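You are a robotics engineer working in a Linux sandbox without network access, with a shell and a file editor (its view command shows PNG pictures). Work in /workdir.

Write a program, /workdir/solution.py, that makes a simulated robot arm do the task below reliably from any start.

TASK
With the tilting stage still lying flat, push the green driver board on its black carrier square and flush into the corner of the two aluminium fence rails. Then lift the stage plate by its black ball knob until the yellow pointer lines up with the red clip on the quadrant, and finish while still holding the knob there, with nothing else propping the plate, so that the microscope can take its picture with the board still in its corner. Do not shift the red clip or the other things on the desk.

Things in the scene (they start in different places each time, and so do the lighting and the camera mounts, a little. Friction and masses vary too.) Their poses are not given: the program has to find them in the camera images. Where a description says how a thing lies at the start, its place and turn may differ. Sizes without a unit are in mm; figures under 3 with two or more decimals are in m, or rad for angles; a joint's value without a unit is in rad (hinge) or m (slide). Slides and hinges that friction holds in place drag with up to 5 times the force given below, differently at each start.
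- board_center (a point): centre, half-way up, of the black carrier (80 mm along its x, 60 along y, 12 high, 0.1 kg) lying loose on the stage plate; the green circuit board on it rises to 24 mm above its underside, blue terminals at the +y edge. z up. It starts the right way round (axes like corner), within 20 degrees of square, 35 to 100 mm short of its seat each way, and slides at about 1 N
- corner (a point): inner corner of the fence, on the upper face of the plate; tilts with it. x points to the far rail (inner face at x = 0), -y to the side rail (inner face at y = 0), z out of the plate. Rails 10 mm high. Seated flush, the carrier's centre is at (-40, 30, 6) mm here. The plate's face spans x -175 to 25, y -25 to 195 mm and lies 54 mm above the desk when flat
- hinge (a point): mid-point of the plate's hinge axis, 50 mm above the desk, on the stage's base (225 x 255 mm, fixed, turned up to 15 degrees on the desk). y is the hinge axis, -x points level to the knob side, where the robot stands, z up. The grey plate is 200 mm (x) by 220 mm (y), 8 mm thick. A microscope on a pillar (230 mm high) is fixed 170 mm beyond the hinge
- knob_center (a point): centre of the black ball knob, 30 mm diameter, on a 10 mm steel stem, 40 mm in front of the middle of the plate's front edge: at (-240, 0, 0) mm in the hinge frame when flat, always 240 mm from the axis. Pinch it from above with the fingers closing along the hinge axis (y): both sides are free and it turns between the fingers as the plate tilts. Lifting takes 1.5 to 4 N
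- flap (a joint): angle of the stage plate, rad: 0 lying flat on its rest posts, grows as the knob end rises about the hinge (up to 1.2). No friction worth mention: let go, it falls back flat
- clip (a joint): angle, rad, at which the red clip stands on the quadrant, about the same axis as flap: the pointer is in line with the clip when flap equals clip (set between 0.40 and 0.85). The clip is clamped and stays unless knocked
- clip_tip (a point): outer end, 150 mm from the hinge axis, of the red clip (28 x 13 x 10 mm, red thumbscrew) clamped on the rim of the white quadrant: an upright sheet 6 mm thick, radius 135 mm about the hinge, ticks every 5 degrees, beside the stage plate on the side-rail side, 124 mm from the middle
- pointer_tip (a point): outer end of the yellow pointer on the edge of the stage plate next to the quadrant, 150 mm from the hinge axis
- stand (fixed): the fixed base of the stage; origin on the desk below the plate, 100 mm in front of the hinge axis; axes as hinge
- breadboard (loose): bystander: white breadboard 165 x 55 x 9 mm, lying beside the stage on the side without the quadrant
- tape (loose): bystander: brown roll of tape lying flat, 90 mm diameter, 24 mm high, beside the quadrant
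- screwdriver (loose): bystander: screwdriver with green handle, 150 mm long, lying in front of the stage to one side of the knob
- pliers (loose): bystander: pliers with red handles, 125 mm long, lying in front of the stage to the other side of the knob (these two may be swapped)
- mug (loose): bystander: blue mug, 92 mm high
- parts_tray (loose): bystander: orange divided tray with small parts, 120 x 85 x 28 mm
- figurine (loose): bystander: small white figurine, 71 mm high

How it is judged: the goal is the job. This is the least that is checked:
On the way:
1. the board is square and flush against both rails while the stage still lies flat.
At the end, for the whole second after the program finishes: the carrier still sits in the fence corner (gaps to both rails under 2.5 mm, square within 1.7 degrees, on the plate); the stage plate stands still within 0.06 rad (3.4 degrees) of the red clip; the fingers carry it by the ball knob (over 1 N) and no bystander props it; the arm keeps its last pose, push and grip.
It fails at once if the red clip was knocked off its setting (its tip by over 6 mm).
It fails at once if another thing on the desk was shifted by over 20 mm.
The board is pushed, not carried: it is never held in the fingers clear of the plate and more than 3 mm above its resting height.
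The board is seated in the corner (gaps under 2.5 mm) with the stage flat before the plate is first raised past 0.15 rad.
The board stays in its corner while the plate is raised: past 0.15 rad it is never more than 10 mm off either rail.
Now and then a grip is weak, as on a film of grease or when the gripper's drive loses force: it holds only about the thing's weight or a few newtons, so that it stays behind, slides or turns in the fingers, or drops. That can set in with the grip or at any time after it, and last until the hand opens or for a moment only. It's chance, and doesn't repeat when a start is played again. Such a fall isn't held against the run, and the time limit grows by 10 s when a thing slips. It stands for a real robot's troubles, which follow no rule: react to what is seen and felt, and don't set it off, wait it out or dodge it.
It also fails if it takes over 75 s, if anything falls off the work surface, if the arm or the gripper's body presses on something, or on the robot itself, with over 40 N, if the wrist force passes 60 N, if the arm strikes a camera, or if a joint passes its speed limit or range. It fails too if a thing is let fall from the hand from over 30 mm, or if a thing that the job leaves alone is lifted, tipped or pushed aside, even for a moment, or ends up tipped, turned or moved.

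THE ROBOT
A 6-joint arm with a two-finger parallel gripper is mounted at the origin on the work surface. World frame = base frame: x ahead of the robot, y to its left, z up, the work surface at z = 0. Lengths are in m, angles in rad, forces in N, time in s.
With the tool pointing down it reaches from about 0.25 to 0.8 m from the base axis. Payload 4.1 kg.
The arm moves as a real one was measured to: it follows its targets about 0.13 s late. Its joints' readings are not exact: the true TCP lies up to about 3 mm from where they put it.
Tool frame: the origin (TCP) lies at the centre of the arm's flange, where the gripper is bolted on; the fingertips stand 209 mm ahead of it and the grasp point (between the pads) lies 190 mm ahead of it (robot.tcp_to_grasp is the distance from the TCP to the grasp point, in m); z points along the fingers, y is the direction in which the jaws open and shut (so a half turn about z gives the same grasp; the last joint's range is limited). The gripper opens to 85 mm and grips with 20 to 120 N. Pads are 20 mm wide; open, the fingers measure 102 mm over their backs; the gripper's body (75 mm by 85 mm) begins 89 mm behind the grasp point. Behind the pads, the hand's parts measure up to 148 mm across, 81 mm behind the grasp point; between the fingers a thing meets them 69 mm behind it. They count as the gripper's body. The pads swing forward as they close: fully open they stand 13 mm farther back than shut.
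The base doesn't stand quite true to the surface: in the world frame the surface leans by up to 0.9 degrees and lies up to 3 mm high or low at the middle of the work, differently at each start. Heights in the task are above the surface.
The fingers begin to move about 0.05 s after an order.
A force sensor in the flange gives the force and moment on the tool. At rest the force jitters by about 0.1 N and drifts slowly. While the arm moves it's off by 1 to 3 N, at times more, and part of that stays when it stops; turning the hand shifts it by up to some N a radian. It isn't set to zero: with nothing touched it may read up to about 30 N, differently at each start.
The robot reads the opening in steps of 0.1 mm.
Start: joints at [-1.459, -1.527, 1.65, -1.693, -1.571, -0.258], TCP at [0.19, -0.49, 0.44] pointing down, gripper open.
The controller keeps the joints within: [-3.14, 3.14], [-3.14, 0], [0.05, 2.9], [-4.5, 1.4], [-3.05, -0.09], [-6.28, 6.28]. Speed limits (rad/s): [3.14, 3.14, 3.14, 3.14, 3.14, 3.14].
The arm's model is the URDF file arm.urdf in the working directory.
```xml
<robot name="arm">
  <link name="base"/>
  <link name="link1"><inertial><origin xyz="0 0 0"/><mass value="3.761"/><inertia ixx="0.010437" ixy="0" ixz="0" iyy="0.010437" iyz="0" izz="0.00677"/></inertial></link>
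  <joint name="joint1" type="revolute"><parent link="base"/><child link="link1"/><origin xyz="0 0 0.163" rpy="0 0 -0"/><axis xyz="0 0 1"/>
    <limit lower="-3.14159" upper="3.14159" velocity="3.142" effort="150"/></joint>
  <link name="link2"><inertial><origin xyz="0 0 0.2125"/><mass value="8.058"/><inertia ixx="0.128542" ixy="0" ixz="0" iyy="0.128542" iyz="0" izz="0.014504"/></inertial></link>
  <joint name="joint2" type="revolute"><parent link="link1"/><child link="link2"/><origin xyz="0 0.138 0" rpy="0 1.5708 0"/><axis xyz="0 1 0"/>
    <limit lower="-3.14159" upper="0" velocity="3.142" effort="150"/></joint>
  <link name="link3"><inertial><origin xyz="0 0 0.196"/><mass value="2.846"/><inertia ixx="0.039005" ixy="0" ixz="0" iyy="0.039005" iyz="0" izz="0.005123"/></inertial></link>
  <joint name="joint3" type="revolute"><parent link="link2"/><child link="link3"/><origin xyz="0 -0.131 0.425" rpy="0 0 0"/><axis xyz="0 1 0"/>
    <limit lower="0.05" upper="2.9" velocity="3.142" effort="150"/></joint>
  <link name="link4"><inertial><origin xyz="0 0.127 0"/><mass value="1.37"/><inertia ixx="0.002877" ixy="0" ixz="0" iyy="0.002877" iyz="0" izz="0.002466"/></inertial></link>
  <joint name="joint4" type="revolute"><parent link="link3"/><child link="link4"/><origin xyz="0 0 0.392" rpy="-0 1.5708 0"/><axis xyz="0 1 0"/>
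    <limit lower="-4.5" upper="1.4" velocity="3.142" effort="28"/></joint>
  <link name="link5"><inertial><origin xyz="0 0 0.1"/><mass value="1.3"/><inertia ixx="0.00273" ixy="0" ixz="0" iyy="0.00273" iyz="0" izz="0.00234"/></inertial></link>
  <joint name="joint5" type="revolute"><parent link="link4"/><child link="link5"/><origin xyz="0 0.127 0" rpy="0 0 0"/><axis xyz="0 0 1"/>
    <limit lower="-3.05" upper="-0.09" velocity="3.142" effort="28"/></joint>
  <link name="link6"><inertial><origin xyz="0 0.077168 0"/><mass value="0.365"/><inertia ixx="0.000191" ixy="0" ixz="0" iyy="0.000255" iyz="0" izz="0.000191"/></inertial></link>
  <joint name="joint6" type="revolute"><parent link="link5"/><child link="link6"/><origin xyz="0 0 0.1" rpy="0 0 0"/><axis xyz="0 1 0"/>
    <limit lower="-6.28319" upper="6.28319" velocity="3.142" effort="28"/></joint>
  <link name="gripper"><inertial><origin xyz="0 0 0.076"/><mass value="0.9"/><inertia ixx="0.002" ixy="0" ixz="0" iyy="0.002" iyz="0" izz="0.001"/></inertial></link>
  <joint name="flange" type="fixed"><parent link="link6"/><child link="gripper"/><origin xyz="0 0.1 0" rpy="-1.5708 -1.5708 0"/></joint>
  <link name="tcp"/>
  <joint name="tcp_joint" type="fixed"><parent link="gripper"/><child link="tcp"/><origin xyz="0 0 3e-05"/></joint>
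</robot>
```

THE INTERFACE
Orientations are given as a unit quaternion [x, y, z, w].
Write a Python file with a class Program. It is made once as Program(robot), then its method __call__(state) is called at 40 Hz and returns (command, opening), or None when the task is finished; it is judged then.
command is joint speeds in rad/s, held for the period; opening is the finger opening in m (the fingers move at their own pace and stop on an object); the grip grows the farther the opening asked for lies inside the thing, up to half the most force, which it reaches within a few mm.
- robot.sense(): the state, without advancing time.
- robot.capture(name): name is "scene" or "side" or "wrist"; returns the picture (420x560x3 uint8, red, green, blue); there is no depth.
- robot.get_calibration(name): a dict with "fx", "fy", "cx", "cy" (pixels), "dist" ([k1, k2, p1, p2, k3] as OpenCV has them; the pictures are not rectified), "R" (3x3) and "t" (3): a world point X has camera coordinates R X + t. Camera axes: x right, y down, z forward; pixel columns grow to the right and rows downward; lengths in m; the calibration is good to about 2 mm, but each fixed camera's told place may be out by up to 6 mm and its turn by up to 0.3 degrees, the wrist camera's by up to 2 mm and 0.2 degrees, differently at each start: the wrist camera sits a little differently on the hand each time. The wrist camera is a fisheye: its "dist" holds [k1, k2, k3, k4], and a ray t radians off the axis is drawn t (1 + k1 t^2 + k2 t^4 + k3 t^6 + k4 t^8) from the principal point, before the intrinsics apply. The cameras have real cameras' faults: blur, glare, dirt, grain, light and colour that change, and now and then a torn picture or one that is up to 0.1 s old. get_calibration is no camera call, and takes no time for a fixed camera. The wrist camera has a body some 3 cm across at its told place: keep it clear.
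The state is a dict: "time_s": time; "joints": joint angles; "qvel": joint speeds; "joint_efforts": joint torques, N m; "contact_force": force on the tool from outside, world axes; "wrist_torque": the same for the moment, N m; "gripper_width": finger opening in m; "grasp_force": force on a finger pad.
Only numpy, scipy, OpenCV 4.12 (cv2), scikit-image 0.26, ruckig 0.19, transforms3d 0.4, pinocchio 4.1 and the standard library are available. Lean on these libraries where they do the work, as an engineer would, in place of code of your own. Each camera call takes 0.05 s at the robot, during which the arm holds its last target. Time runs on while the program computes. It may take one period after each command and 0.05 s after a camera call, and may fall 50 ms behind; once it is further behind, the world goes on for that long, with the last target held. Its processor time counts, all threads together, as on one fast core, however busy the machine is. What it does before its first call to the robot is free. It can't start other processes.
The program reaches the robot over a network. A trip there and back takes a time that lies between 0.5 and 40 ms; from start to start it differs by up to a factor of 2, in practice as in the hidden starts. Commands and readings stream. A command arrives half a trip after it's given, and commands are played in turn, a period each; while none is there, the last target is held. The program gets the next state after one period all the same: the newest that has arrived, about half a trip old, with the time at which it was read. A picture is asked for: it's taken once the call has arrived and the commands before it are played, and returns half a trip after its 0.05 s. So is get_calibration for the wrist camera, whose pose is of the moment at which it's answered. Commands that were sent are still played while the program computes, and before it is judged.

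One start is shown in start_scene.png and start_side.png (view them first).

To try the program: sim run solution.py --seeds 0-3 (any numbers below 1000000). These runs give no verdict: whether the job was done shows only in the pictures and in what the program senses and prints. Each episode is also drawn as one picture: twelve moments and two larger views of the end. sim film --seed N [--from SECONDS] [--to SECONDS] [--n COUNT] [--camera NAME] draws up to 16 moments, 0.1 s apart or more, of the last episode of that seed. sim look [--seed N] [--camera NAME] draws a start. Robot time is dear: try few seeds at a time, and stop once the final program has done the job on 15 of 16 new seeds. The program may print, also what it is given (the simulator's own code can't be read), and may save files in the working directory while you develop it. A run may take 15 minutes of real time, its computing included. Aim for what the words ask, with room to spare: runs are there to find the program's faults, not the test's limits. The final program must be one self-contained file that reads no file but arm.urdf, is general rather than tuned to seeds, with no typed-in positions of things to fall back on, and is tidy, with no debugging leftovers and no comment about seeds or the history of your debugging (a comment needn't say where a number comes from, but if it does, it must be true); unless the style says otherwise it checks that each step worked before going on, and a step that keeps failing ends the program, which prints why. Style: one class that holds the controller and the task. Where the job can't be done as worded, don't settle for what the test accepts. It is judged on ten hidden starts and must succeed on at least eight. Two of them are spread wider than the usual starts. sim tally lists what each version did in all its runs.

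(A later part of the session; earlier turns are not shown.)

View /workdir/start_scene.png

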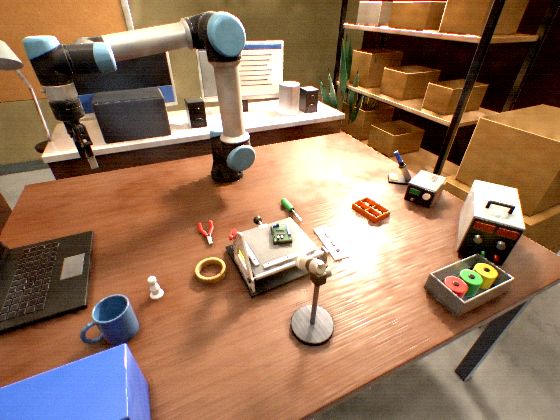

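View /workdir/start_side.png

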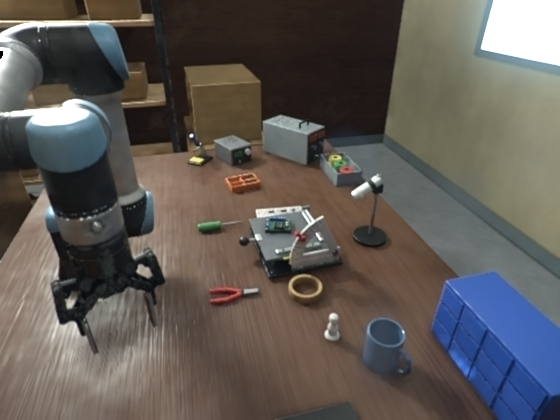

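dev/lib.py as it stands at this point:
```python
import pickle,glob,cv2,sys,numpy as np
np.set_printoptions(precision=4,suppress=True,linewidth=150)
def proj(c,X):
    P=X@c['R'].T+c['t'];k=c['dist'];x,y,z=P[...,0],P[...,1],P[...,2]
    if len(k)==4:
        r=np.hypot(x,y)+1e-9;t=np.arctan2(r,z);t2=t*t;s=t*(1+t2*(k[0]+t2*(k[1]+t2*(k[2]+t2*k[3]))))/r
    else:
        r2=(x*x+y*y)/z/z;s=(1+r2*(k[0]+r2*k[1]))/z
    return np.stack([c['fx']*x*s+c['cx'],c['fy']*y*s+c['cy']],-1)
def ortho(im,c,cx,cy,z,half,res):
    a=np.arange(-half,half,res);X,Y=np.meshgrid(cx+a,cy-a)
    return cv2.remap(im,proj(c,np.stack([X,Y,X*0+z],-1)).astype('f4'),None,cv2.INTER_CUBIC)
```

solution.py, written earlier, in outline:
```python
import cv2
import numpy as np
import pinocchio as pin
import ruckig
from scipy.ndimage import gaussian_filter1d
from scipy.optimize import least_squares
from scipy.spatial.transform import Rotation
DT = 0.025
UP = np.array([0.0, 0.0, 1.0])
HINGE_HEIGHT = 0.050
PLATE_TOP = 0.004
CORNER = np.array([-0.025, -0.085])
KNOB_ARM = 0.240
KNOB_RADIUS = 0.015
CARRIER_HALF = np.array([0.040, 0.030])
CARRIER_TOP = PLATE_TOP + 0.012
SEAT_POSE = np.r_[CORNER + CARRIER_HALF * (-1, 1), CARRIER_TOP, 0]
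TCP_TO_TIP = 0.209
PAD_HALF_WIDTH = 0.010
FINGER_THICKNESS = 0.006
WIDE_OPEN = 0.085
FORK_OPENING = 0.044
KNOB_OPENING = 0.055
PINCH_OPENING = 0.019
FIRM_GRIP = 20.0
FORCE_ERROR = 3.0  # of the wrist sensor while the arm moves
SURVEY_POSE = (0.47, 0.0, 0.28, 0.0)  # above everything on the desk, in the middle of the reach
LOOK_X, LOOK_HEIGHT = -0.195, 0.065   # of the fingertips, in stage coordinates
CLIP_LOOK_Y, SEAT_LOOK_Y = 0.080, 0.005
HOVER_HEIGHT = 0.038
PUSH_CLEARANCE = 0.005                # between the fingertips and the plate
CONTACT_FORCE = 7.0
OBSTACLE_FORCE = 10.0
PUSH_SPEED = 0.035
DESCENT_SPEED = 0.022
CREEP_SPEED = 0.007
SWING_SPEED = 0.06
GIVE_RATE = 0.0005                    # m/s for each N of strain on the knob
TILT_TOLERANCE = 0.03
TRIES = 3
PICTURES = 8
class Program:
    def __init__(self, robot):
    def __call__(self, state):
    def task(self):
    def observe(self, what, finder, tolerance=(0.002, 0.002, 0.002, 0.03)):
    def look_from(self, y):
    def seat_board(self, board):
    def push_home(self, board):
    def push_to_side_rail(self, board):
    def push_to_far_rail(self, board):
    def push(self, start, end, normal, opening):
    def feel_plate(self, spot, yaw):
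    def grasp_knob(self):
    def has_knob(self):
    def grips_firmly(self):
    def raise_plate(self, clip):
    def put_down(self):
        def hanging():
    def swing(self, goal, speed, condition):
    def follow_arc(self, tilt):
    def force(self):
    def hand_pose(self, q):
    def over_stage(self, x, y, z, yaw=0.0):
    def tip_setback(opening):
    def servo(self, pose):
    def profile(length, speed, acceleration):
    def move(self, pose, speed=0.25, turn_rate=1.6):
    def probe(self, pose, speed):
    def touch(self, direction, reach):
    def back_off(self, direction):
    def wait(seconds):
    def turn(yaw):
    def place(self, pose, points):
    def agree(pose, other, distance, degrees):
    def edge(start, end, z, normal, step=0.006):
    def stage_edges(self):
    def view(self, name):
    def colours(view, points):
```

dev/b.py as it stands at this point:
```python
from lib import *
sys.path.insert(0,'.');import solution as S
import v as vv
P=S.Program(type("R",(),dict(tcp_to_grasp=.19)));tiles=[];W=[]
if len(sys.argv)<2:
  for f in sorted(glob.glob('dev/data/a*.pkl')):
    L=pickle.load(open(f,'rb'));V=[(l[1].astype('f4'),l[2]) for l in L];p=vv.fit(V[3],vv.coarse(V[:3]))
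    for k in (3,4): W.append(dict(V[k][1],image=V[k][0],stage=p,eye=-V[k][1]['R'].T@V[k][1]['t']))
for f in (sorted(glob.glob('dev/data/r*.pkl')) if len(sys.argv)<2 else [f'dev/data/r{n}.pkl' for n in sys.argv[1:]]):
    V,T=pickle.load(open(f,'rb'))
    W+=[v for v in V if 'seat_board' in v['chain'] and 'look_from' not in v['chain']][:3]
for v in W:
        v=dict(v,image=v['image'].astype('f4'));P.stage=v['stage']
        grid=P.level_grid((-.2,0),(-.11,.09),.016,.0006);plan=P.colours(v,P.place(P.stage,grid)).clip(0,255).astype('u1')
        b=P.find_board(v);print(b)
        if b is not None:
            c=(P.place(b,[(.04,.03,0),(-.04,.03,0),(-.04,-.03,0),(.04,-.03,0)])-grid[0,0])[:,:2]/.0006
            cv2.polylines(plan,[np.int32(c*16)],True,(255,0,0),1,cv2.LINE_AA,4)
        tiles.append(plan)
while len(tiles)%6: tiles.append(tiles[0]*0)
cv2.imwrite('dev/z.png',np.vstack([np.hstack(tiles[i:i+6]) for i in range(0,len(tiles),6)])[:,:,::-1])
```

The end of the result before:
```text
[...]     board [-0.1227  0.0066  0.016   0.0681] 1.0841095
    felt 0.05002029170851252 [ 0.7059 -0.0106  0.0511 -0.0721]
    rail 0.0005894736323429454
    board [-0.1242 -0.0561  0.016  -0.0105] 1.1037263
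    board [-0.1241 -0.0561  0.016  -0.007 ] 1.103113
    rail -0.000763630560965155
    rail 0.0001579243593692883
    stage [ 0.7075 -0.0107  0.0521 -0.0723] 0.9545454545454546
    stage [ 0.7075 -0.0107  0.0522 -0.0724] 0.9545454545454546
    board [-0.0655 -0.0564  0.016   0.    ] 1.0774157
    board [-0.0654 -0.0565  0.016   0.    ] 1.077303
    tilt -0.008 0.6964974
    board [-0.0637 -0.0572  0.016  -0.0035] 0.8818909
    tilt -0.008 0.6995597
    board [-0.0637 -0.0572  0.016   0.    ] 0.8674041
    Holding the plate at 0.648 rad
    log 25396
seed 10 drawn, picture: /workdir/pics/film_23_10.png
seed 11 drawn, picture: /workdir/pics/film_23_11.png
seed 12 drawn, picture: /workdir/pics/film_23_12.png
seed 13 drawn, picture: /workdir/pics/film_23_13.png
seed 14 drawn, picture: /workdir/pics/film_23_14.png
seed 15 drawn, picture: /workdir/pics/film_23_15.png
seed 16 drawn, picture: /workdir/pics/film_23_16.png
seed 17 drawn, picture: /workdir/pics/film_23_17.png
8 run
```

```bash
cd /workdir; cat > dev/e.py <<'E'
from lib import *
import io,contextlib
sys.path.insert(0,'.');import solution as S
P=S.Program(type("R",(),dict(tcp_to_grasp=.19)));cols=[]
for n in sys.argv[1:]:
    V,T=pickle.load(open(f'dev/data/r{n}.pkl','rb'));V=[dict(v,image=v['image'].astype('f4')) for v in V]
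    a=[v for v in V if 'raise_plate' not in v['chain']][-1];v=V[-1];P.stage=V[8]['stage'];P.tilt=P.find_clip(V[8]);P.stage=v['stage']
    with contextlib.redirect_stdout(io.StringIO()): tilt=P.find_tilt(v)
    G=P.place(P.stage,P.level_grid((-.12,0),(-.11,-.01),.016,.0003))
    cols.append(np.vstack([P.colours(a,G),P.colours(P.untilted(v,tilt),G)]))
    F=np.array([t['contact_force'] for t in T]);F=np.linalg.norm(F-np.median(F,0),axis=1);k=F.argmax()
    print(n,'peak %.1f'%F[k],T[k]['chain'],'give',T[-1]['give']*1e3,'end F %.1f'%F[-1],T[-1]['gripper_width'],T[-1]['grasp_force'])
cv2.imwrite('dev/z.png',np.vstack([np.hstack(cols[i:i+4]) for i in range(0,len(cols),4)])[:,:,::-1].clip(0,255).astype('u1'))
E
python3 dev/e.py 83100 12556 91997 97476 61960 79183 9024 25396; cat solution.py
```

View /workdir/dev/z.png

```text
83100 peak 28.6 ['task', 'grasp_knob'] give [-1.1795 -2.2779] end F 8.0 0.025596 59.384315460920334
12556 peak 18.7 ['task', 'grasp_knob'] give [0.3135 0.2626] end F 5.0 0.025596 59.401069432497025
91997 peak 23.8 ['task', 'grasp_knob'] give [ 0.7998 -0.8282] end F 3.8 0.025488 59.48946923017502
97476 peak 15.7 ['task', 'grasp_knob'] give [-1.0319  0.0029] end F 6.9 0.025703999999999998 59.37531754374504
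61960 peak 18.6 ['task', 'grasp_knob'] give [0.2812 0.0935] end F 5.1 0.025596 59.44801211357117
79183 peak 33.6 ['task', 'grasp_knob'] give [-0.0973 -3.9093] end F 8.2 0.025488 59.41189348697662
9024 peak 13.8 ['task', 'grasp_knob'] give [-0.2052 -0.3474] end F 10.2 0.025596 59.39323604106903
25396 peak 21.2 ['task', 'grasp_knob'] give [ 0.1689 -1.9359] end F 10.2 0.025488 59.52483728528023
"""Seat the driver board in the fence corner, then hold the stage tilted at the red clip.

Stage coordinates are those of the hinge frame: origin on the middle of the hinge axis, -x towards
the knob, -y towards the side rail and the quadrant, z up. A pose is (x, y, z, yaw). The hand always
points down; its pose is that of the point between the tips of the shut fingers.
"""
import cv2
import numpy as np
import pinocchio as pin
import ruckig
from scipy.ndimage import gaussian_filter1d
from scipy.optimize import least_squares
from scipy.spatial.transform import Rotation

DT = 0.025
UP = np.array([0.0, 0.0, 1.0])

# The stage, in stage coordinates.
HINGE_HEIGHT = 0.050
PLATE_TOP = 0.004
CORNER = np.array([-0.025, -0.085])
KNOB_ARM = 0.240
KNOB_RADIUS = 0.015
CARRIER_HALF = np.array([0.040, 0.030])
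CARRIER_TOP = PLATE_TOP + 0.012
SEAT_POSE = np.r_[CORNER + CARRIER_HALF * (-1, 1), CARRIER_TOP, 0]

# The hand.
TCP_TO_TIP = 0.209
PAD_HALF_WIDTH = 0.010
FINGER_THICKNESS = 0.006
WIDE_OPEN = 0.085
FORK_OPENING = 0.044
KNOB_OPENING = 0.055
PINCH_OPENING = 0.019
FIRM_GRIP = 20.0
FORCE_ERROR = 3.0  # of the wrist sensor while the arm moves

# The way of working.
SURVEY_POSE = (0.47, 0.0, 0.28, 0.0)  # above everything on the desk, in the middle of the reach
LOOK_X, LOOK_HEIGHT = -0.195, 0.065   # of the fingertips, in stage coordinates
CLIP_LOOK_Y, SEAT_LOOK_Y = 0.080, 0.005
HOVER_HEIGHT = 0.038
PUSH_CLEARANCE = 0.005                # between the fingertips and the plate
CONTACT_FORCE = 7.0
OBSTACLE_FORCE = 10.0
PUSH_SPEED = 0.035
DESCENT_SPEED = 0.022
CREEP_SPEED = 0.007
SWING_SPEED = 0.06
GIVE_RATE = 0.0005                    # m/s for each N of strain on the knob
TILT_TOLERANCE = 0.03
TRIES = 3
PICTURES = 8


class Program:
    """Controller and task. The steps are generators that yield one joint speed command a period."""

    def __init__(self, robot):
        cv2.setNumThreads(1)
        self.robot = robot
        self.model = pin.buildModelFromUrdf("arm.urdf")
        self.data = self.model.createData()
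        self.tcp = self.model.getFrameId("tcp")
        self.outline, self.fence = self.stage_edges()
        self.state = None
        self.q = None             # commanded joint angles
        self.hand = None          # commanded pose of the hand, world coordinates
        self.opening = WIDE_OPEN
        self.stage = None         # pose of the hinge frame, world coordinates
        self.felt_height = None   # world height of the hinge, from touching the plate
        self.tilt = 0.0           # angle about the hinge at which the hand holds the knob
        self.give = np.zeros(2)   # how far it has given way from the arc: outwards, and along the hinge
        self.empty_force = None   # the sensor's reading just before the knob is pinched
        self.grasp_depth = TCP_TO_TIP - robot.tcp_to_grasp
        self.steps = self.task()

    def __call__(self, state):
        self.state = state
        try:
            return next(self.steps), self.opening
        except StopIteration:
            return None
        except RuntimeError as reason:
            print(f"Giving up at {state['time_s']:.1f} s: {reason}")
            return None

    # ------------------------------------------------------------------ task

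    def task(self):
        self.q = np.array(self.state["joints"])
        self.hand = self.hand_pose(self.q)
        yield from self.move(SURVEY_POSE, speed=0.45, turn_rate=1.2)
        self.stage = yield from self.observe("the stage", self.search_stage, (0.01, 0.01, 0.01, 0.08))
        yield from self.move(self.over_stage(LOOK_X, CLIP_LOOK_Y, SURVEY_POSE[2] - HINGE_HEIGHT))
        yield from self.look_from(CLIP_LOOK_Y)
        clip = yield from self.observe("the red clip", self.find_clip, 0.012)
        print(f"Clip at {clip:.3f} rad")
        board = yield from self.observe("the board", self.find_board)
        seated = yield from self.seat_board(board)
        for attempt in range(TRIES):
            if attempt:
                yield from self.put_down()
                yield from self.look_from(SEAT_LOOK_Y)
                board = yield from self.observe("the board", self.find_board)
                if not self.agree(board, seated, 0.001, 0.8):
                    print("The board has left its seat")
                    seated = yield from self.seat_board(board)
            if (yield from self.grasp_knob()) and (yield from self.raise_plate(clip)):
                return
        raise RuntimeError("the plate cannot be held at the clip")

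    def observe(self, what, finder, tolerance=(0.002, 0.002, 0.002, 0.03)):
        """Run a finder on fresh wrist pictures until two results agree, and return their mean."""
        results = []
        yield from self.wait(0.2)
        for _ in range(PICTURES):
            yield from self.wait(0.1)
            found = finder(self.view("wrist"))
            if found is None:
                continue
            for earlier in results:
                if np.all(np.abs(found - earlier) < tolerance):
                    return (found + earlier) / 2
            results.append(found)
        raise RuntimeError(f"cannot make out {what}")

    def look_from(self, y):
        """Bring the wrist camera over the plate and measure the pose of the stage."""
        self.opening = KNOB_OPENING
        yield from self.move(self.over_stage(LOOK_X, y, LOOK_HEIGHT))
        self.stage = yield from self.observe("the flat plate", self.fit_stage)

    def seat_board(self, board):
        """Push until both rails were felt and the carrier is seen in the corner. Returns its pose there."""
        for _ in range(TRIES):
            rails_felt = yield from self.push_home(board)
            yield from self.look_from(SEAT_LOOK_Y)
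            board = yield from self.observe("the board", self.find_board)
            if rails_felt and self.agree(board, SEAT_POSE, 0.005, 2.5):
                return board
            print("The board is not seated yet")
        raise RuntimeError("the board does not go into the corner")

    def push_home(self, board):
        """Push the carrier to the side rail, along it to the far rail, and sideways once more."""
        if not (yield from self.push_to_side_rail(board)):
            return False
        board = yield from self.observe("the board", self.find_board)
        return (yield from self.push_to_far_rail(board)) and (yield from self.push_to_side_rail(SEAT_POSE))

    def push_to_side_rail(self, board):
        """Push the long face with the edges of both fingers, spread so that they square it."""
        x, y, _, skew = board
        face_x = x - CARRIER_HALF[1] * np.sin(skew)
        reach = CARRIER_HALF @ np.abs([np.sin(skew), np.cos(skew)])
        start = (face_x, y + reach + PAD_HALF_WIDTH + 0.007)
        end = (max(x, face_x), SEAT_POSE[1] + CARRIER_HALF[1] + PAD_HALF_WIDTH)
        return (yield from self.push(start, end, (0, -1, 0), FORK_OPENING))

    def push_to_far_rail(self, board):
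        """Push the short face with the flat back of the shut fingers."""
        x, y, _, skew = board
        reach = CARRIER_HALF @ np.abs([np.cos(skew), np.sin(skew)])
        start = (x - reach - FINGER_THICKNESS - 0.009, y)
        end = (SEAT_POSE[0] - CARRIER_HALF[0] - FINGER_THICKNESS, y)
        return (yield from self.push(start, end, (1, 0, 0), 0.0))

    def push(self, start, end, normal, opening):
        """Come down at start, slide towards end and go on along normal until the rail is felt.

        The jaws stand along the side rail, which keeps the wide side of the hand off the quadrant.
        """
        yaw = -np.pi / 2
        direction = self.turn(self.stage[3]) @ normal
        height = PLATE_TOP + PUSH_CLEARANCE - self.tip_setback(opening)
        short = np.array(end) - 0.005 * np.array(normal[:2])
        self.opening = opening
        yield from self.move(self.over_stage(*start, HOVER_HEIGHT, yaw))
        yield from self.wait(0.1)
        stop = None
        if ((self.felt_height is not None or (yield from self.feel_plate(start, yaw)))
                and (yield from self.probe(self.over_stage(*start, height, yaw), DESCENT_SPEED))
                and (yield from self.probe(self.over_stage(*short, height, yaw), PUSH_SPEED))):
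            stop = yield from self.touch(direction, 0.012)
        yield from self.move(np.r_[self.hand[:2], self.over_stage(0, 0, HOVER_HEIGHT, yaw)[2:]])
        print("rail", None if stop is None else (stop - self.over_stage(*end, height)[:3]) @ direction)
        return stop is not None

    def feel_plate(self, spot, yaw):
        """Touch the plate to learn its height as the arm's own joints have it."""
        if not (yield from self.probe(self.over_stage(*spot, PLATE_TOP + 0.005, yaw), DESCENT_SPEED)):
            return False
        stop = yield from self.touch(-UP, 0.017)
        if stop is None:
            raise RuntimeError("the plate is not where it was seen")
        self.felt_height = stop[2] + self.tip_setback(self.opening) - PLATE_TOP
        print("felt", self.felt_height, self.stage)
        return True

    def grasp_knob(self):
        """Pinch the knob from above, closing slowly so that the hand can centre itself on it."""
        self.opening, self.tilt, self.give = KNOB_OPENING, 0.0, np.zeros(2)
        yield from self.move(self.over_stage(-KNOB_ARM, 0, KNOB_RADIUS + 0.010))
        if not (yield from self.probe(self.over_stage(-KNOB_ARM, 0, -self.grasp_depth), PUSH_SPEED)):
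            return False
        yield from self.wait(0.25)
        self.empty_force = self.force()
        for opening in np.r_[np.linspace(0.042, PINCH_OPENING, 24), np.full(10, PINCH_OPENING)]:
            self.opening = opening
            yield self.follow_arc(0.0)
        if not self.grips_firmly():
            print("The grip on the knob is not firm")
        return self.grips_firmly()

    def has_knob(self):
        return self.opening == PINCH_OPENING and self.state["gripper_width"] > PINCH_OPENING + 0.002

    def grips_firmly(self):
        return self.has_knob() and self.state["grasp_force"] > FIRM_GRIP

    def raise_plate(self, clip):
        """Swing the plate up to the clip, and see that it has come along and stands still."""
        if not (yield from self.swing(clip, SWING_SPEED, self.grips_firmly)):
            print(f"The grip gave way at {self.tilt:.2f} rad")
            return False
        earlier = np.inf
        for _ in range(PICTURES // 2):
            yield from self.wait(0.35)
            view = self.view("wrist")
            tilt = self.find_tilt(view)
            if tilt is None or abs(tilt - clip) > TILT_TOLERANCE:
                continue
            board = self.find_board(self.untilted(view, tilt))
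            in_corner = board is not None and self.agree(board, SEAT_POSE, 0.007, 4)
            yield from self.wait(2 * DT)
            if in_corner and abs(tilt - earlier) < 0.003 and self.grips_firmly():
                print(f"Holding the plate at {tilt:.3f} rad")
                return True
            earlier = tilt
        print("The plate does not stand firmly at the clip with the board in its corner")
        return False

    def put_down(self):
        """Lower the plate onto its posts if it is still in the fingers, and open them."""
        def hanging():
            return self.has_knob() and (self.force() - self.empty_force)[2] < CONTACT_FORCE

        # A knob that has slid in the fingers lands early, so the last stretch is slow.
        if (yield from self.swing(min(self.tilt, 0.1), 1.5 * SWING_SPEED, hanging)):
            yield from self.swing(0.0, 2 * CREEP_SPEED, hanging)
        self.opening = KNOB_OPENING
        yield from self.wait(0.4)

    def swing(self, goal, speed, condition):
        """Carry the knob round the hinge. Brakes and returns False as soon as the condition fails."""
        start, step = self.tilt, 0.0
        for share in self.profile(KNOB_ARM * abs(goal - start), speed, 0.15):
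            if not condition():
                for fade in (0.75, 0.5, 0.25):
                    yield self.follow_arc(self.tilt + fade * step)
                return False
            step = start + share * (goal - start) - self.tilt
            yield self.follow_arc(self.tilt + step)
        return True

    def follow_arc(self, tilt):
        """Command for holding the knob at a tilt, giving way where the hinge leaves no freedom."""
        self.tilt = tilt
        axes = np.array([[-np.cos(tilt), 0, np.sin(tilt)], [0, 1, 0]])
        strain = axes @ self.turn(self.stage[3]).T @ (self.force() - self.empty_force)
        excess = strain - np.clip(strain, -FORCE_ERROR, FORCE_ERROR)
        self.give += DT * np.clip(GIVE_RATE * excess, -0.008, 0.008)
        x, y, z = (self.give + (KNOB_ARM, 0)) @ axes
        return self.servo(self.over_stage(x, y, z - self.grasp_depth))

    # ---------------------------------------------------------------- motion

    def force(self):
        return np.array(self.state["contact_force"])

    def hand_pose(self, q):
        pin.framesForwardKinematics(self.model, self.data, np.asarray(q))
        tcp = self.data.oMf[self.tcp]
        return np.r_[tcp.act(UP * TCP_TO_TIP), np.arctan2(tcp.rotation[1, 0], tcp.rotation[0, 0])]

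    def over_stage(self, x, y, z, yaw=0.0):
        """World pose of the hand for a pose in stage coordinates."""
        pose = np.r_[self.place(self.stage, (x, y, z)), self.stage[3] + yaw]
        if self.felt_height is not None:
            pose[2] = self.felt_height + z
        return pose

    @staticmethod
    def tip_setback(opening):
        """How much farther back the fingertips stand than when shut."""
        return 0.013 * (opening / WIDE_OPEN) ** 3

    def servo(self, pose):
        """Joint speeds that take the commanded hand to a nearby pose within one period."""
        rotation = self.turn(pose[3]) @ np.diag([1.0, -1.0, -1.0])
        position = pose[:3] + UP * TCP_TO_TIP
        q = self.q.copy()
        for _ in range(3):
            jacobian = pin.computeFrameJacobian(self.model, self.data, q, self.tcp, pin.LOCAL_WORLD_ALIGNED)
            tcp = pin.updateFramePlacement(self.model, self.data, self.tcp)
            q += np.linalg.solve(jacobian, np.r_[position - tcp.translation, pin.log3(rotation @ tcp.rotation.T)])
        speeds = (q - self.q) / DT
        in_range = np.all((q > self.model.lowerPositionLimit) & (q < self.model.upperPositionLimit))
        if not in_range or np.any(np.abs(speeds) > 0.9 * self.model.velocityLimit):
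            raise RuntimeError("the arm cannot reach the pose that is needed")
        self.q, self.hand = q, pose
        return speeds

    @staticmethod
    def profile(length, speed, acceleration):
        """Share of a path done after each period of a jerk-limited motion."""
        request, trajectory = ruckig.InputParameter(1), ruckig.Trajectory(1)
        length = max(length, 1e-5)
        request.target_position = [length]
        request.max_velocity = [speed]
        request.max_acceleration = [acceleration]
        request.max_jerk = [8 * acceleration]
        ruckig.Ruckig(1).calculate(request, trajectory)
        times = np.linspace(0, trajectory.duration, int(trajectory.duration / DT) + 2)[1:]
        return [trajectory.at_time(t)[0][0] / length for t in times]

    def move(self, pose, speed=0.25, turn_rate=1.6):
        """Move the hand in a straight line."""
        start = self.hand
        way = np.asarray(pose) - start
        length = max(np.linalg.norm(way[:3]), abs(way[3]) * speed / turn_rate)
        for share in self.profile(length, speed, 0.7):
            yield self.servo(start + share * way)

    def probe(self, pose, speed):
        """Move with a watch on the force. If something is in the way, back off and return False."""
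        way, zero = (pose - self.hand)[:3], self.force()
        for command in self.move(pose, speed):
            yield command
            if np.linalg.norm(self.force() - zero) > OBSTACLE_FORCE:
                print("Something is in the way of the fingers")
                yield from self.back_off(way / np.linalg.norm(way))
                return False
        return True

    def touch(self, direction, reach):
        """Creep on until something resists, then back off. Returns where the hand was stopped, or None."""
        yield from self.wait(0.15)
        start, zero, stop = self.hand, self.force(), None
        for travel in np.arange(0, reach, CREEP_SPEED * DT):
            yield self.servo(start + np.r_[travel * direction, 0])
            if (zero - self.force()) @ direction > CONTACT_FORCE:
                stop = self.hand_pose(self.state["joints"])[:3]
                break
        yield from self.back_off(direction)
        return stop

    def back_off(self, direction):
        """Take back at once what the command has run ahead of the arm, then leave the contact."""
        lead = (self.hand - self.hand_pose(self.state["joints"]))[:3] @ direction
        yield self.servo(self.hand - np.r_[lead * direction, 0])
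        yield from self.move(self.hand - np.r_[0.003 * direction, 0])

    @staticmethod
    def wait(seconds):
        for _ in range(round(seconds / DT)):
            yield np.zeros(6)

    # -------------------------------------------------------------- geometry

    @staticmethod
    def turn(yaw):
        return Rotation.from_rotvec(UP * yaw).as_matrix()

    def place(self, pose, points):
        """Points given in the frame of a pose, in the coordinates in which the pose is given."""
        return np.asarray(points) @ self.turn(pose[3]).T + pose[:3]

    @staticmethod
    def agree(pose, other, distance, degrees):
        return np.abs(pose - other)[:2].max() < distance and abs(pose[3] - other[3]) < np.radians(degrees)

    @staticmethod
    def edge(start, end, z, normal, step=0.006):
        """Rows (point, outward normal) along a level straight edge."""
        points = np.linspace(start, end, int(np.linalg.norm(np.subtract(end, start)) / step) + 1)
        return np.c_[points, np.tile((z, *normal, 0), (len(points), 1))]

    def stage_edges(self):
        """The clean outline of plate and knob, and the rougher lines of the rails and the hinge rod."""
        angles = np.linspace(0.7, 2 * np.pi - 0.7, 20)
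        rim = np.c_[np.cos(angles), np.sin(angles), 0 * angles]
        outline = np.vstack([
            np.c_[rim * KNOB_RADIUS - (KNOB_ARM, 0, 0), rim],
            self.edge((-0.200, -0.105), (-0.200, -0.022), PLATE_TOP, (-1, 0)),
            self.edge((-0.200, 0.105), (-0.200, 0.022), PLATE_TOP, (-1, 0)),
            self.edge((-0.195, 0.110), (-0.035, 0.110), PLATE_TOP, (0, 1)),
            self.edge((-0.196, -0.110), (-0.158, -0.110), PLATE_TOP, (0, -1), 0.003)])
        fence = np.vstack([
            self.edge((CORNER[0], -0.075), (CORNER[0], 0.095), PLATE_TOP, (-1, 0), 0.01),
            self.edge((-0.165, CORNER[1]), (-0.035, CORNER[1]), PLATE_TOP, (0, 1), 0.01),
            self.edge((0.004, -0.100), (0.004, 0.100), PLATE_TOP, (1, 0), 0.01)])
        return outline, fence

    # ---------------------------------------------------------------- vision

    def view(self, name):
        """A picture together with its calibration and the camera's place."""
        image = self.robot.capture(name).astype(np.float32)
        view = dict(self.robot.get_calibration(name), image=image)
        view["eye"] = -view["R"].T @ view["t"]
        return view

    @staticmethod
    def colours(view, points):
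        """Colours seen at a 2-D array of world points."""
        x, y, z = np.moveaxis(points @ view["R"].T + view["t"], -1, 0)
        if len(view["dist"]) == 4:
            radius = np.hypot(x, y) + 1e-9
            angle = np.arctan2(radius, z)
            scale = angle * np.polyval([*view["dist"][::-1], 1], angle ** 2) / radius
            u, v = x * scale, y * scale
        else:
            k1, k2, p1, p2, k3 = view["dist"]
            x, y = x / z, y / z
            r2 = x * x + y * y
            scale = np.polyval([k3, k2, k1, 1], r2) + 2 * (p1 * y + p2 * x)
            u, v = x * scale + p2 * r2, y * scale + p1 * r2
        columns, rows = np.float32([view["fx"] * u + view["cx"], view["fy"] * v + view["cy"]])
        return cv2.remap(view["image"], columns, rows, cv2.INTER_CUBIC, borderMode=cv2.BORDER_REPLICATE)

    @staticmethod
    def level_grid(x_range, y_range, z, step):
        x, y = np.meshgrid(np.arange(*x_range, step), np.arange(*y_range, step))
        return np.dstack([x, y, np.full_like(x, z)])

    def search_stage(self, wrist):
        """Rough pose of the stage: match its edges with all cameras' pictures, laid on the plate's plane."""
        step, pad = 0.003, 90
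        grid = self.level_grid((0.2, 1.0), (-0.5, 0.5), HINGE_HEIGHT + PLATE_TOP, step)
        directions = 0  # of the edges, as vectors at twice the angle so that polarity drops out
        for view, weight in ((wrist, 0.5), (self.view("scene"), 0.25), (self.view("side"), 0.25)):
            plan = cv2.GaussianBlur(self.colours(view, grid), (0, 0), 0.7)
            gx, gy = cv2.Sobel(plan, -1, 1, 0) / 8, cv2.Sobel(plan, -1, 0, 1) / 8
            field = np.dstack([(gx * gx - gy * gy).sum(2), (2 * gx * gy).sum(2)])
            field /= (gx * gx + gy * gy).sum(2, keepdims=True) + 100
            directions = directions + weight * cv2.GaussianBlur(field, (0, 0), 0.8)
        directions = np.pad(directions, ((pad, pad), (pad, pad), (0, 0)))
        edges = np.vstack([self.outline, self.fence])
        matches = []
        for yaw in np.radians(np.arange(-26, 27, 2)):
            cells = np.rint(edges[:, :3] @ self.turn(yaw).T / step).astype(int) + pad
            doubled = 2 * (np.arctan2(edges[:, 4], edges[:, 3]) + yaw)
            template = np.zeros((2 * pad + 1, 2 * pad + 1, 2), np.float32)
            np.add.at(template, (cells[:, 1], cells[:, 0]), np.c_[np.cos(doubled), np.sin(doubled)])
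            _, score, _, (column, row) = cv2.minMaxLoc(cv2.matchTemplate(directions, template, cv2.TM_CCORR))
            matches.append((score / len(edges), *grid[row, column], yaw))
        score, *pose = max(matches)
        return np.array(pose) if score > 0.3 else None

    def find_edges(self, view, points, normals, reach):
        """For each expected edge point, the normal of the plane through the camera and the edge seen near it."""
        margin, step = 8, 0.00025
        count = round(reach / step) + margin
        offsets = np.arange(-count, count + 1) * step
        tangents = np.cross(normals, UP)
        across = points[:, None] + normals[:, None] * offsets[:, None]
        strips = sum(self.colours(view, across + s * tangents[:, None]) for s in np.linspace(-0.002, 0.002, 5))
        slopes = np.linalg.norm(gaussian_filter1d(strips, 3, axis=1, order=1), axis=2)
        seen = points + normals * offsets[margin + slopes[:, margin:-margin].argmax(1), None]
        planes = np.cross(seen - view["eye"], tangents)
        return planes / np.linalg.norm(planes, axis=1, keepdims=True)

    def fit_stage(self, view):
        """Exact pose of the flat stage, from the outline of plate and knob."""
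        pose, points, normals = self.stage, self.outline[:, :3], self.outline[:, 3:]
        for reach in (0.010, 0.005, 0.003):
            planes = self.find_edges(view, self.place(pose, points), normals @ self.turn(pose[3]).T, reach)
            fit = least_squares(lambda p: 1e3 * np.sum((self.place(p, points) - view["eye"]) * planes, axis=1),
                                pose, loss="cauchy", f_scale=0.7, x_scale=0.001)
            pose = fit.x
        print("stage", pose, np.mean(np.abs(fit.fun) < 1.5))
        good = np.mean(np.abs(fit.fun) < 1.5) > 0.65 and abs(pose[2] - HINGE_HEIGHT) < 0.014
        return pose if good else None

    def untilted(self, view, tilt):
        """The view, turned about the hinge so that a plate raised by tilt appears to lie flat."""
        rotation = Rotation.from_rotvec(tilt * self.turn(self.stage[3])[:, 1]).as_matrix()
        R = view["R"] @ rotation
        t = view["t"] + (view["R"] - R) @ self.stage[:3]
        return dict(view, R=R, t=t, eye=-R.T @ t)

    def find_tilt(self, view):
        """Angle of the held plate: the one at which both of its side edges lie on edges in the picture."""
        sides = np.vstack([self.edge((-0.196, s * 0.110), (-0.110, s * 0.110), PLATE_TOP, (0, s), 0.002)
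                           for s in (-1, 1)])
        shifts = np.linspace(-0.0025, 0.0025, 11)[:, None, None] * (0, 1, 0)
        lines = [self.place(self.stage, sides[:, :3] + shifts + side * sides[:, 3:]) for side in (-0.001, 0.001)]
        matches = []
        for tilt in self.tilt + np.arange(-0.14, 0.04, 0.002):
            inside, outside = (self.colours(self.untilted(view, tilt), line) for line in lines)
            change = np.linalg.norm(inside - outside, axis=2)
            matches.append((np.mean(change / (change + 25), axis=1).max(), tilt))
        score, tilt = max(matches)
        print("tilt", round(tilt - self.tilt, 3), score)
        return tilt if score > 0.3 else None

    def find_board(self, view):
        """Pose of the carrier's top in stage coordinates: by its colour first, then by its dark outline."""
        grid = self.level_grid((-0.220, 0.0), (-0.110, 0.120), CARRIER_TOP, 0.001)
        red, green, blue = np.moveaxis(np.log(self.colours(view, self.place(self.stage, grid)).clip(0) + 30), -1, 0)
        tint = cv2.GaussianBlur(green - red, (0, 0), 1.0)  # high on the board and on its blue terminals
        greenness = cv2.blur(np.minimum(tint, 2 * green - red - blue), (70, 50))
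        column, row = cv2.minMaxLoc(greenness)[3]
        a, b = CARRIER_HALF
        rim = np.vstack([self.edge((s * a, 0.003 - b), (s * a, b - 0.003), 0, (s, 0), 0.002) for s in (-1, 1)]
                        + [self.edge((0.003 - a, s * b), (a - 0.003, s * b), 0, (0, s), 0.002) for s in (-1, 1)])

        def contrast(pose, shifts, field, sides):
            """For each shift of the pose, how evenly field drops between two offsets from the rim."""
            lines = (self.place(pose, rim[:, :3] + side * rim[:, 3:]) for side in sides)
            cells = (np.float32(1e3 * (line + shifts - grid[0, 0])[..., :2]) for line in lines)
            inside, outside = (cv2.remap(field, cell, None, cv2.INTER_LINEAR) for cell in cells)
            return np.tanh(4 * (inside - outside)).mean(1)

        def best_near(pose, cues, reach, turn_reach):
            shifts = self.level_grid((-8, 9), (-8, 9), 0, 1).reshape(-1, 1, 3) * reach / 8
            matches = []
            for yaw in pose[3] + np.radians(np.linspace(-turn_reach, turn_reach, 21)):
                scores = sum(contrast(np.r_[pose[:3], yaw], shifts, *cue) for cue in cues)
                matches.append((scores.max(), *(pose[:3] + shifts[scores.argmax(), 0]), yaw))
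            score, *best = max(matches)
            return score, np.array(best)

        without_glints = cv2.morphologyEx(red, cv2.MORPH_OPEN, np.ones((5, 5)))
        colour, darkness = (tint, (-0.005, 0.0)), (-without_glints, (-0.001, 0.001))
        _, pose = best_near(np.r_[grid[row, column], 0], [colour], 0.016, 35)
        # Where the camera sees a side face, the dark outline is that face's lower edge.
        sight = (view["eye"] - self.stage[:3]) @ self.turn(self.stage[3]) - self.place(pose, rim[:, :3])
        lean = np.sum(sight @ self.turn(pose[3]) * rim[:, 3:], axis=1) / sight[:, 2]
        rim[:, :3] += rim[:, 3:] * lean.clip(0)[:, None] * (CARRIER_TOP - PLATE_TOP)
        for reach, turn_reach in ((0.005, 5), (0.001, 1)):
            score, pose = best_near(pose, [colour, darkness], reach, turn_reach)
        print("board", pose, score)
        return pose if score > 0.35 else None

    def find_clip(self, view):
        """Angle of the clip, from its red tab on the white inner face of the quadrant."""
        angles = np.arange(0.25, 1.0, 0.002)
        radius, angle = np.meshgrid(np.linspace(0.124, 0.131, 8), angles)
        band = np.dstack([-radius * np.cos(angle), np.full_like(angle, -0.1195), radius * np.sin(angle)])
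        red, green, blue = self.colours(view, self.place(self.stage, band)).mean(1).T
        redness = red - (green + blue) / 2
        redness -= np.median(redness)
        peak = gaussian_filter1d(redness, 12).argmax()
        tab = (redness > redness[peak] / 2) & (np.abs(angles - angles[peak]) < 0.1)
        if redness[peak] < 25 or not 0.05 < np.ptp(angles[tab]) < 0.18:
            return None
        return angles[tab].mean()
```

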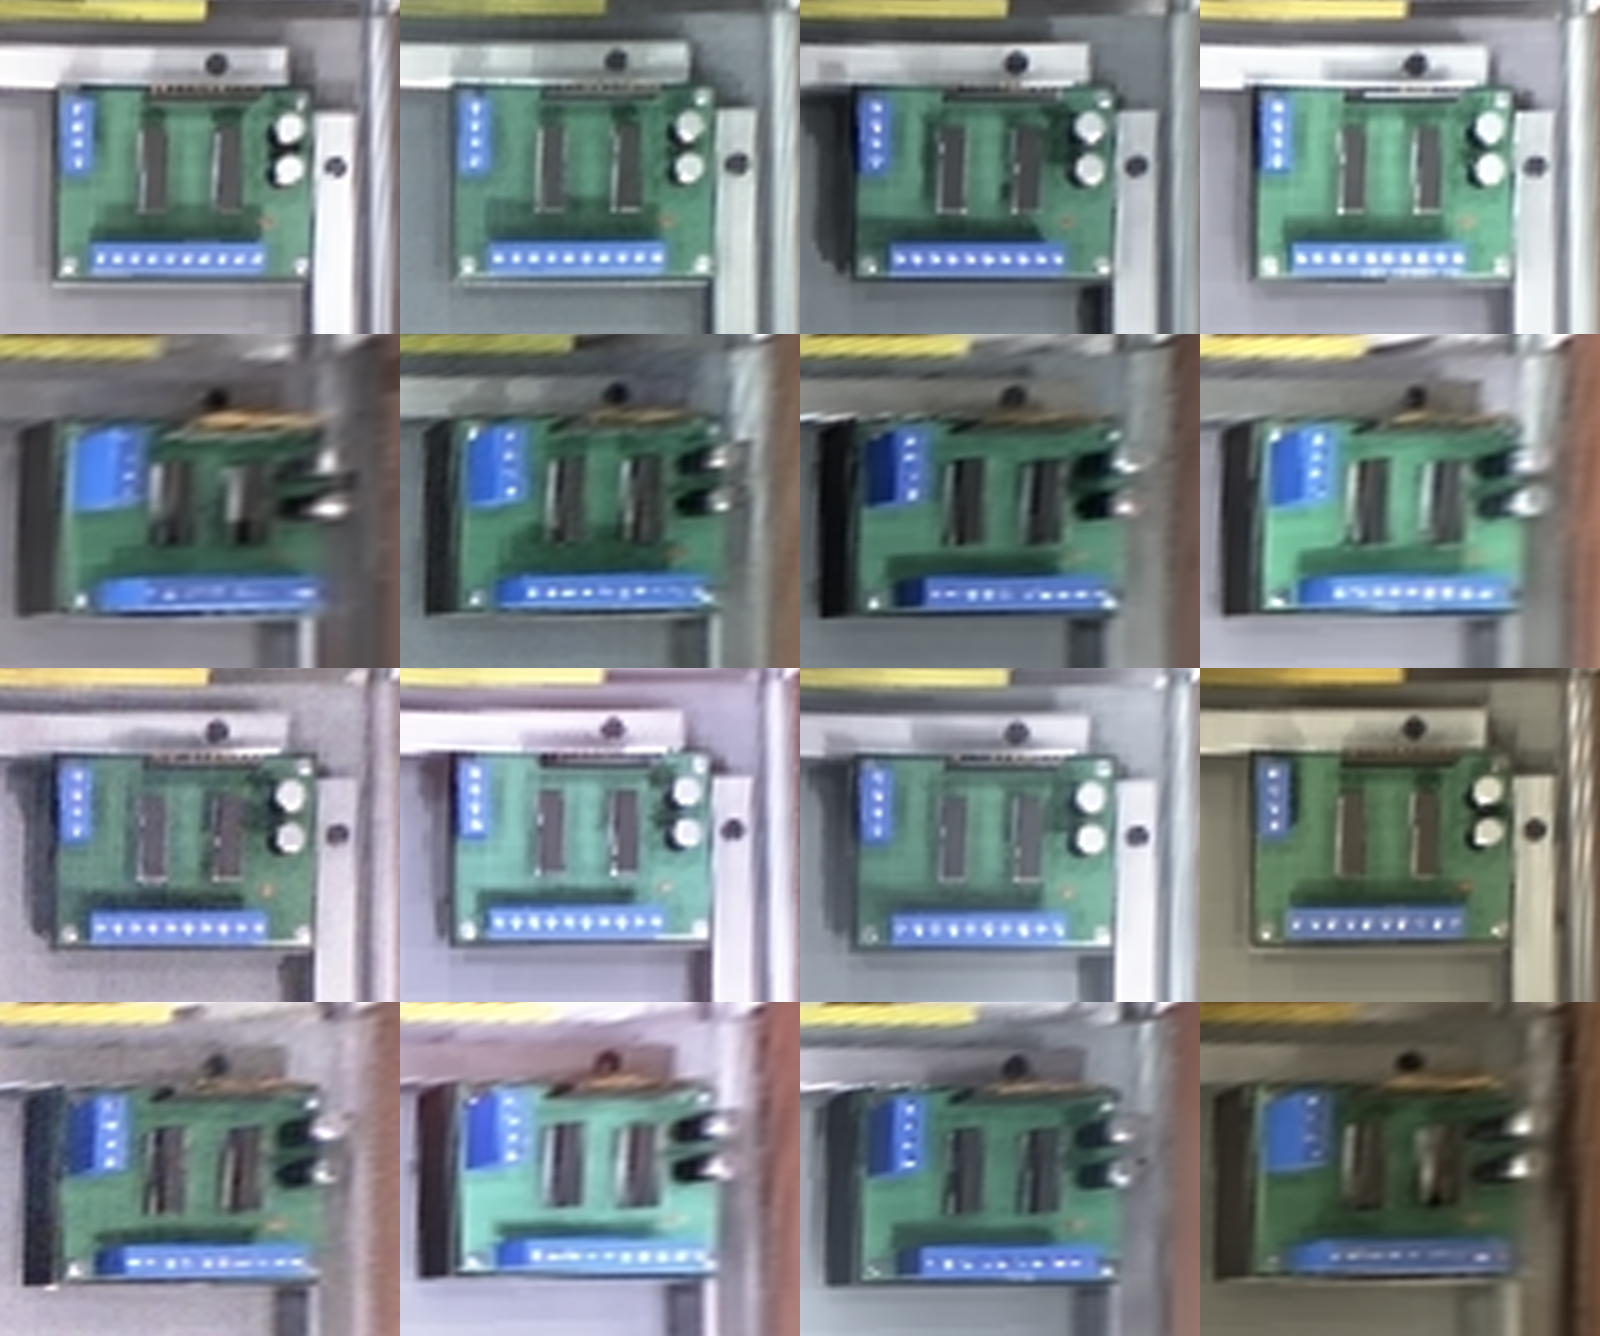

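```bash
cd /workdir; python3 - <<'E'
s=open('solution.py').read()
def rep(a,b):
    global s
    assert s.count(a)==1,a
    s=s.replace(a,b)
rep('''        a, b = CARRIER_HALF
        rim = np.vstack([self.edge((s * a, 0.003 - b), (s * a, b - 0.003), 0, (s, 0), 0.002) for s in (-1, 1)]
                        + [self.edge((0.003 - a, s * b), (a - 0.003, s * b), 0, (0, s), 0.002) for s in (-1, 1)])
''','''        rim = self.carrier_edges()
''')
rep('''    # ---------------------------------------------------------------- vision''','''    def carrier_edges(self):
        """The carrier's outline about its centre, without the stretch that the pin header hides."""
        a, b = CARRIER_HALF
        short_sides = [self.edge((s * a, 0.003 - b), (s * a, b - 0.003), 0, (s, 0), 0.002) for s in (-1, 1)]
        long_sides = [self.edge((start, s * b), (end, s * b), 0, (0, s), 0.002)
                      for s, start, end in ((1, -0.037, 0.037), (-1, -0.037, -0.013), (-1, 0.026, 0.037))]
        return np.vstack(short_sides + long_sides)

    # ---------------------------------------------------------------- vision''')
rep("SEAT_POSE, 0.005, 2.5)","SEAT_POSE, 0.005, 3)");rep("SEAT_POSE, 0.007, 4)","SEAT_POSE, 0.008, 6)")
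rep("score > 0.35 else","score > 0.25 else");rep("redness[peak] < 25","redness[peak] < 15")
rep("np.array(end) - 0.005 *","np.array(end) - 0.006 *");rep("touch(direction, 0.012)","touch(direction, 0.014)")
rep('''        print("rail", None if stop is None else (stop - self.over_stage(*end, height)[:3]) @ direction)
''','''        if stop is not None and normal[1]:
            self.felt_offset = normal[1] * (stop - self.over_stage(*end, height)[:3]) @ direction
''')
rep("        self.tilt = 0.0           #","        self.felt_offset = 0.0    # along the hinge, from where the side rail was seen to where it was felt\n        self.tilt = 0.0           #")
rep("KNOB_OPENING, 0.0, np.zeros(2)","KNOB_OPENING, 0.0, np.array([0.0, self.felt_offset])")
rep("(-KNOB_ARM, 0, KNOB_RADIUS","(-KNOB_ARM, self.felt_offset, KNOB_RADIUS");rep("(-KNOB_ARM, 0, -self","(-KNOB_ARM, self.felt_offset, -self")
rep("np.linspace(0.042, PINCH_OPENING, 24), np.full(10,","np.linspace(0.040, PINCH_OPENING, 32), np.full(6,")
rep("        if (yield from self.swing(min(","        if self.has_knob() and (yield from self.swing(min(")
rep('''        for _ in range(PICTURES):
            yield from self.wait(0.1)
''','''        for picture in range(PICTURES):
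            if picture == PICTURES // 2:  # glare or dirt may hide it from here
                yield from self.move(self.hand + np.r_[self.turn(self.stage[3]) @ (-0.02, 0.02, 0.02), 0])
                yield from self.wait(0.2)
            yield from self.wait(0.1)
''')
rep("KNOB_ARM = 0.240\n","KNOB_ARM = 0.240\n")
rep("FORK_OPENING = 0.044\nKNOB_OPENING = 0.055\nPINCH_OPENING = 0.019\nFIRM_GRIP = 20.0\nFORCE_ERROR = 3.0  # of the wrist sensor while the arm moves\n",
"FORK_OPENING = 0.044   # for pushing with two fingers\nKNOB_OPENING = 0.055   # clear of the knob\nPINCH_OPENING = 0.019  # well inside the knob, for the full grip\nFIRM_GRIP = 20.0       # N on a pad\nFORCE_ERROR = 3.0      # N, of the wrist sensor while the arm moves\n")
open('solution.py','w').write(s)
E
cat > dev/k.py <<'E'
from lib import *
sys.path.insert(0,'.');import solution as S
P=S.Program(type("R",(),dict(tcp_to_grasp=.19)))
for f in sorted(glob.glob('dev/data/r*.pkl')):
    V,T=pickle.load(open(f,'rb'));v=[v for v in V if 'seat_board' in v['chain']][-1];P.stage=v['stage'];P.find_board(dict(v,image=v['image'].astype('f4')))
E
python3 dev/k.py
sed -i '/print("felt"/d;/print("stage"/d;/print("tilt"/d;/print("board"/d' solution.py
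cat > dev/fault.py <<'E'

Logged=Program
class Program(Logged):
    """test only: loosen the fingers once during the lift"""
    n=0
    def __call__(s,st):
        out=super().__call__(st)
        if out is None: return None
        if s.tilt>AT and s.n<N:
            s.n+=1
            return out[0],W
        return out
E
(cat solution.py dev/tail.py dev/fault.py; echo "AT,N,W=0.45,14,0.033") > dev/f1.py
(cat solution.py dev/tail.py; cat <<'E'

Logged=Program
class Program(Logged):
    """test only: first pinch 10 mm too shallow, as if the knob had slid"""
    def grasp_knob(s):
        s.first=not hasattr(s,'first')
        if s.first: s.grasp_depth-=.011
        r=yield from super().grasp_knob()
        if s.first: s.grasp_depth+=.011; s.tilt=.011/.24
        return r
E
) > dev/f2.py
sim run dev/f1.py --seeds 15; sim run dev/f2.py --seeds 10
```

```text
board [-0.0649 -0.0557  0.016  -0.007 ] 0.9035289
board [-0.0652 -0.0569  0.016  -0.014 ] 1.1245023
board [-0.0647 -0.0556  0.016  -0.0017] 1.0455757
board [-0.0652 -0.0571  0.016  -0.0157] 0.9747573
board [-0.0655 -0.0577  0.016   0.0017] 1.1234276
board [-0.0647 -0.0556  0.016   0.0017] 1.2457334
board [-0.0645 -0.0552  0.016  -0.0017] 1.0017885
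board [-0.0652 -0.057   0.016  -0.0157] 0.7579667
board [-0.0647 -0.0556  0.016  -0.0017] 1.0075678
board [-0.0654 -0.0557  0.016  -0.0105] 0.9157375
board [-0.0647 -0.055   0.016   0.0105] 0.9891728
board [-0.0649 -0.0555  0.016  -0.0052] 1.0774317
seed 15: ran (68.08 s, 3.02 s of it while the program computed)
  peaks (forces smoothed over 0.04 s; joint_speed as a share of its limit): {'wrist_N': 15.79, 'joint_speed': 0.49}
  printed:
    Clip at 0.598 rad
    The grip gave way at 0.48 rad
    The board has left its seat
    Holding the plate at 0.590 rad
    log 79183
seed 15 drawn, picture: /workdir/pics/film_24_15.png
1 run
seed 10: ran (55.52 s, 2.39 s of it while the program computed)
  peaks (forces smoothed over 0.04 s; joint_speed as a share of its limit): {'wrist_N': 47.32, 'joint_speed': 0.5}
  printed:
    Clip at 0.748 rad
    The plate does not stand firmly at the clip with the board in its corner
    Holding the plate at 0.738 rad
    log 83100
seed 10 drawn, picture: /workdir/pics/film_25_10.png
1 run
```

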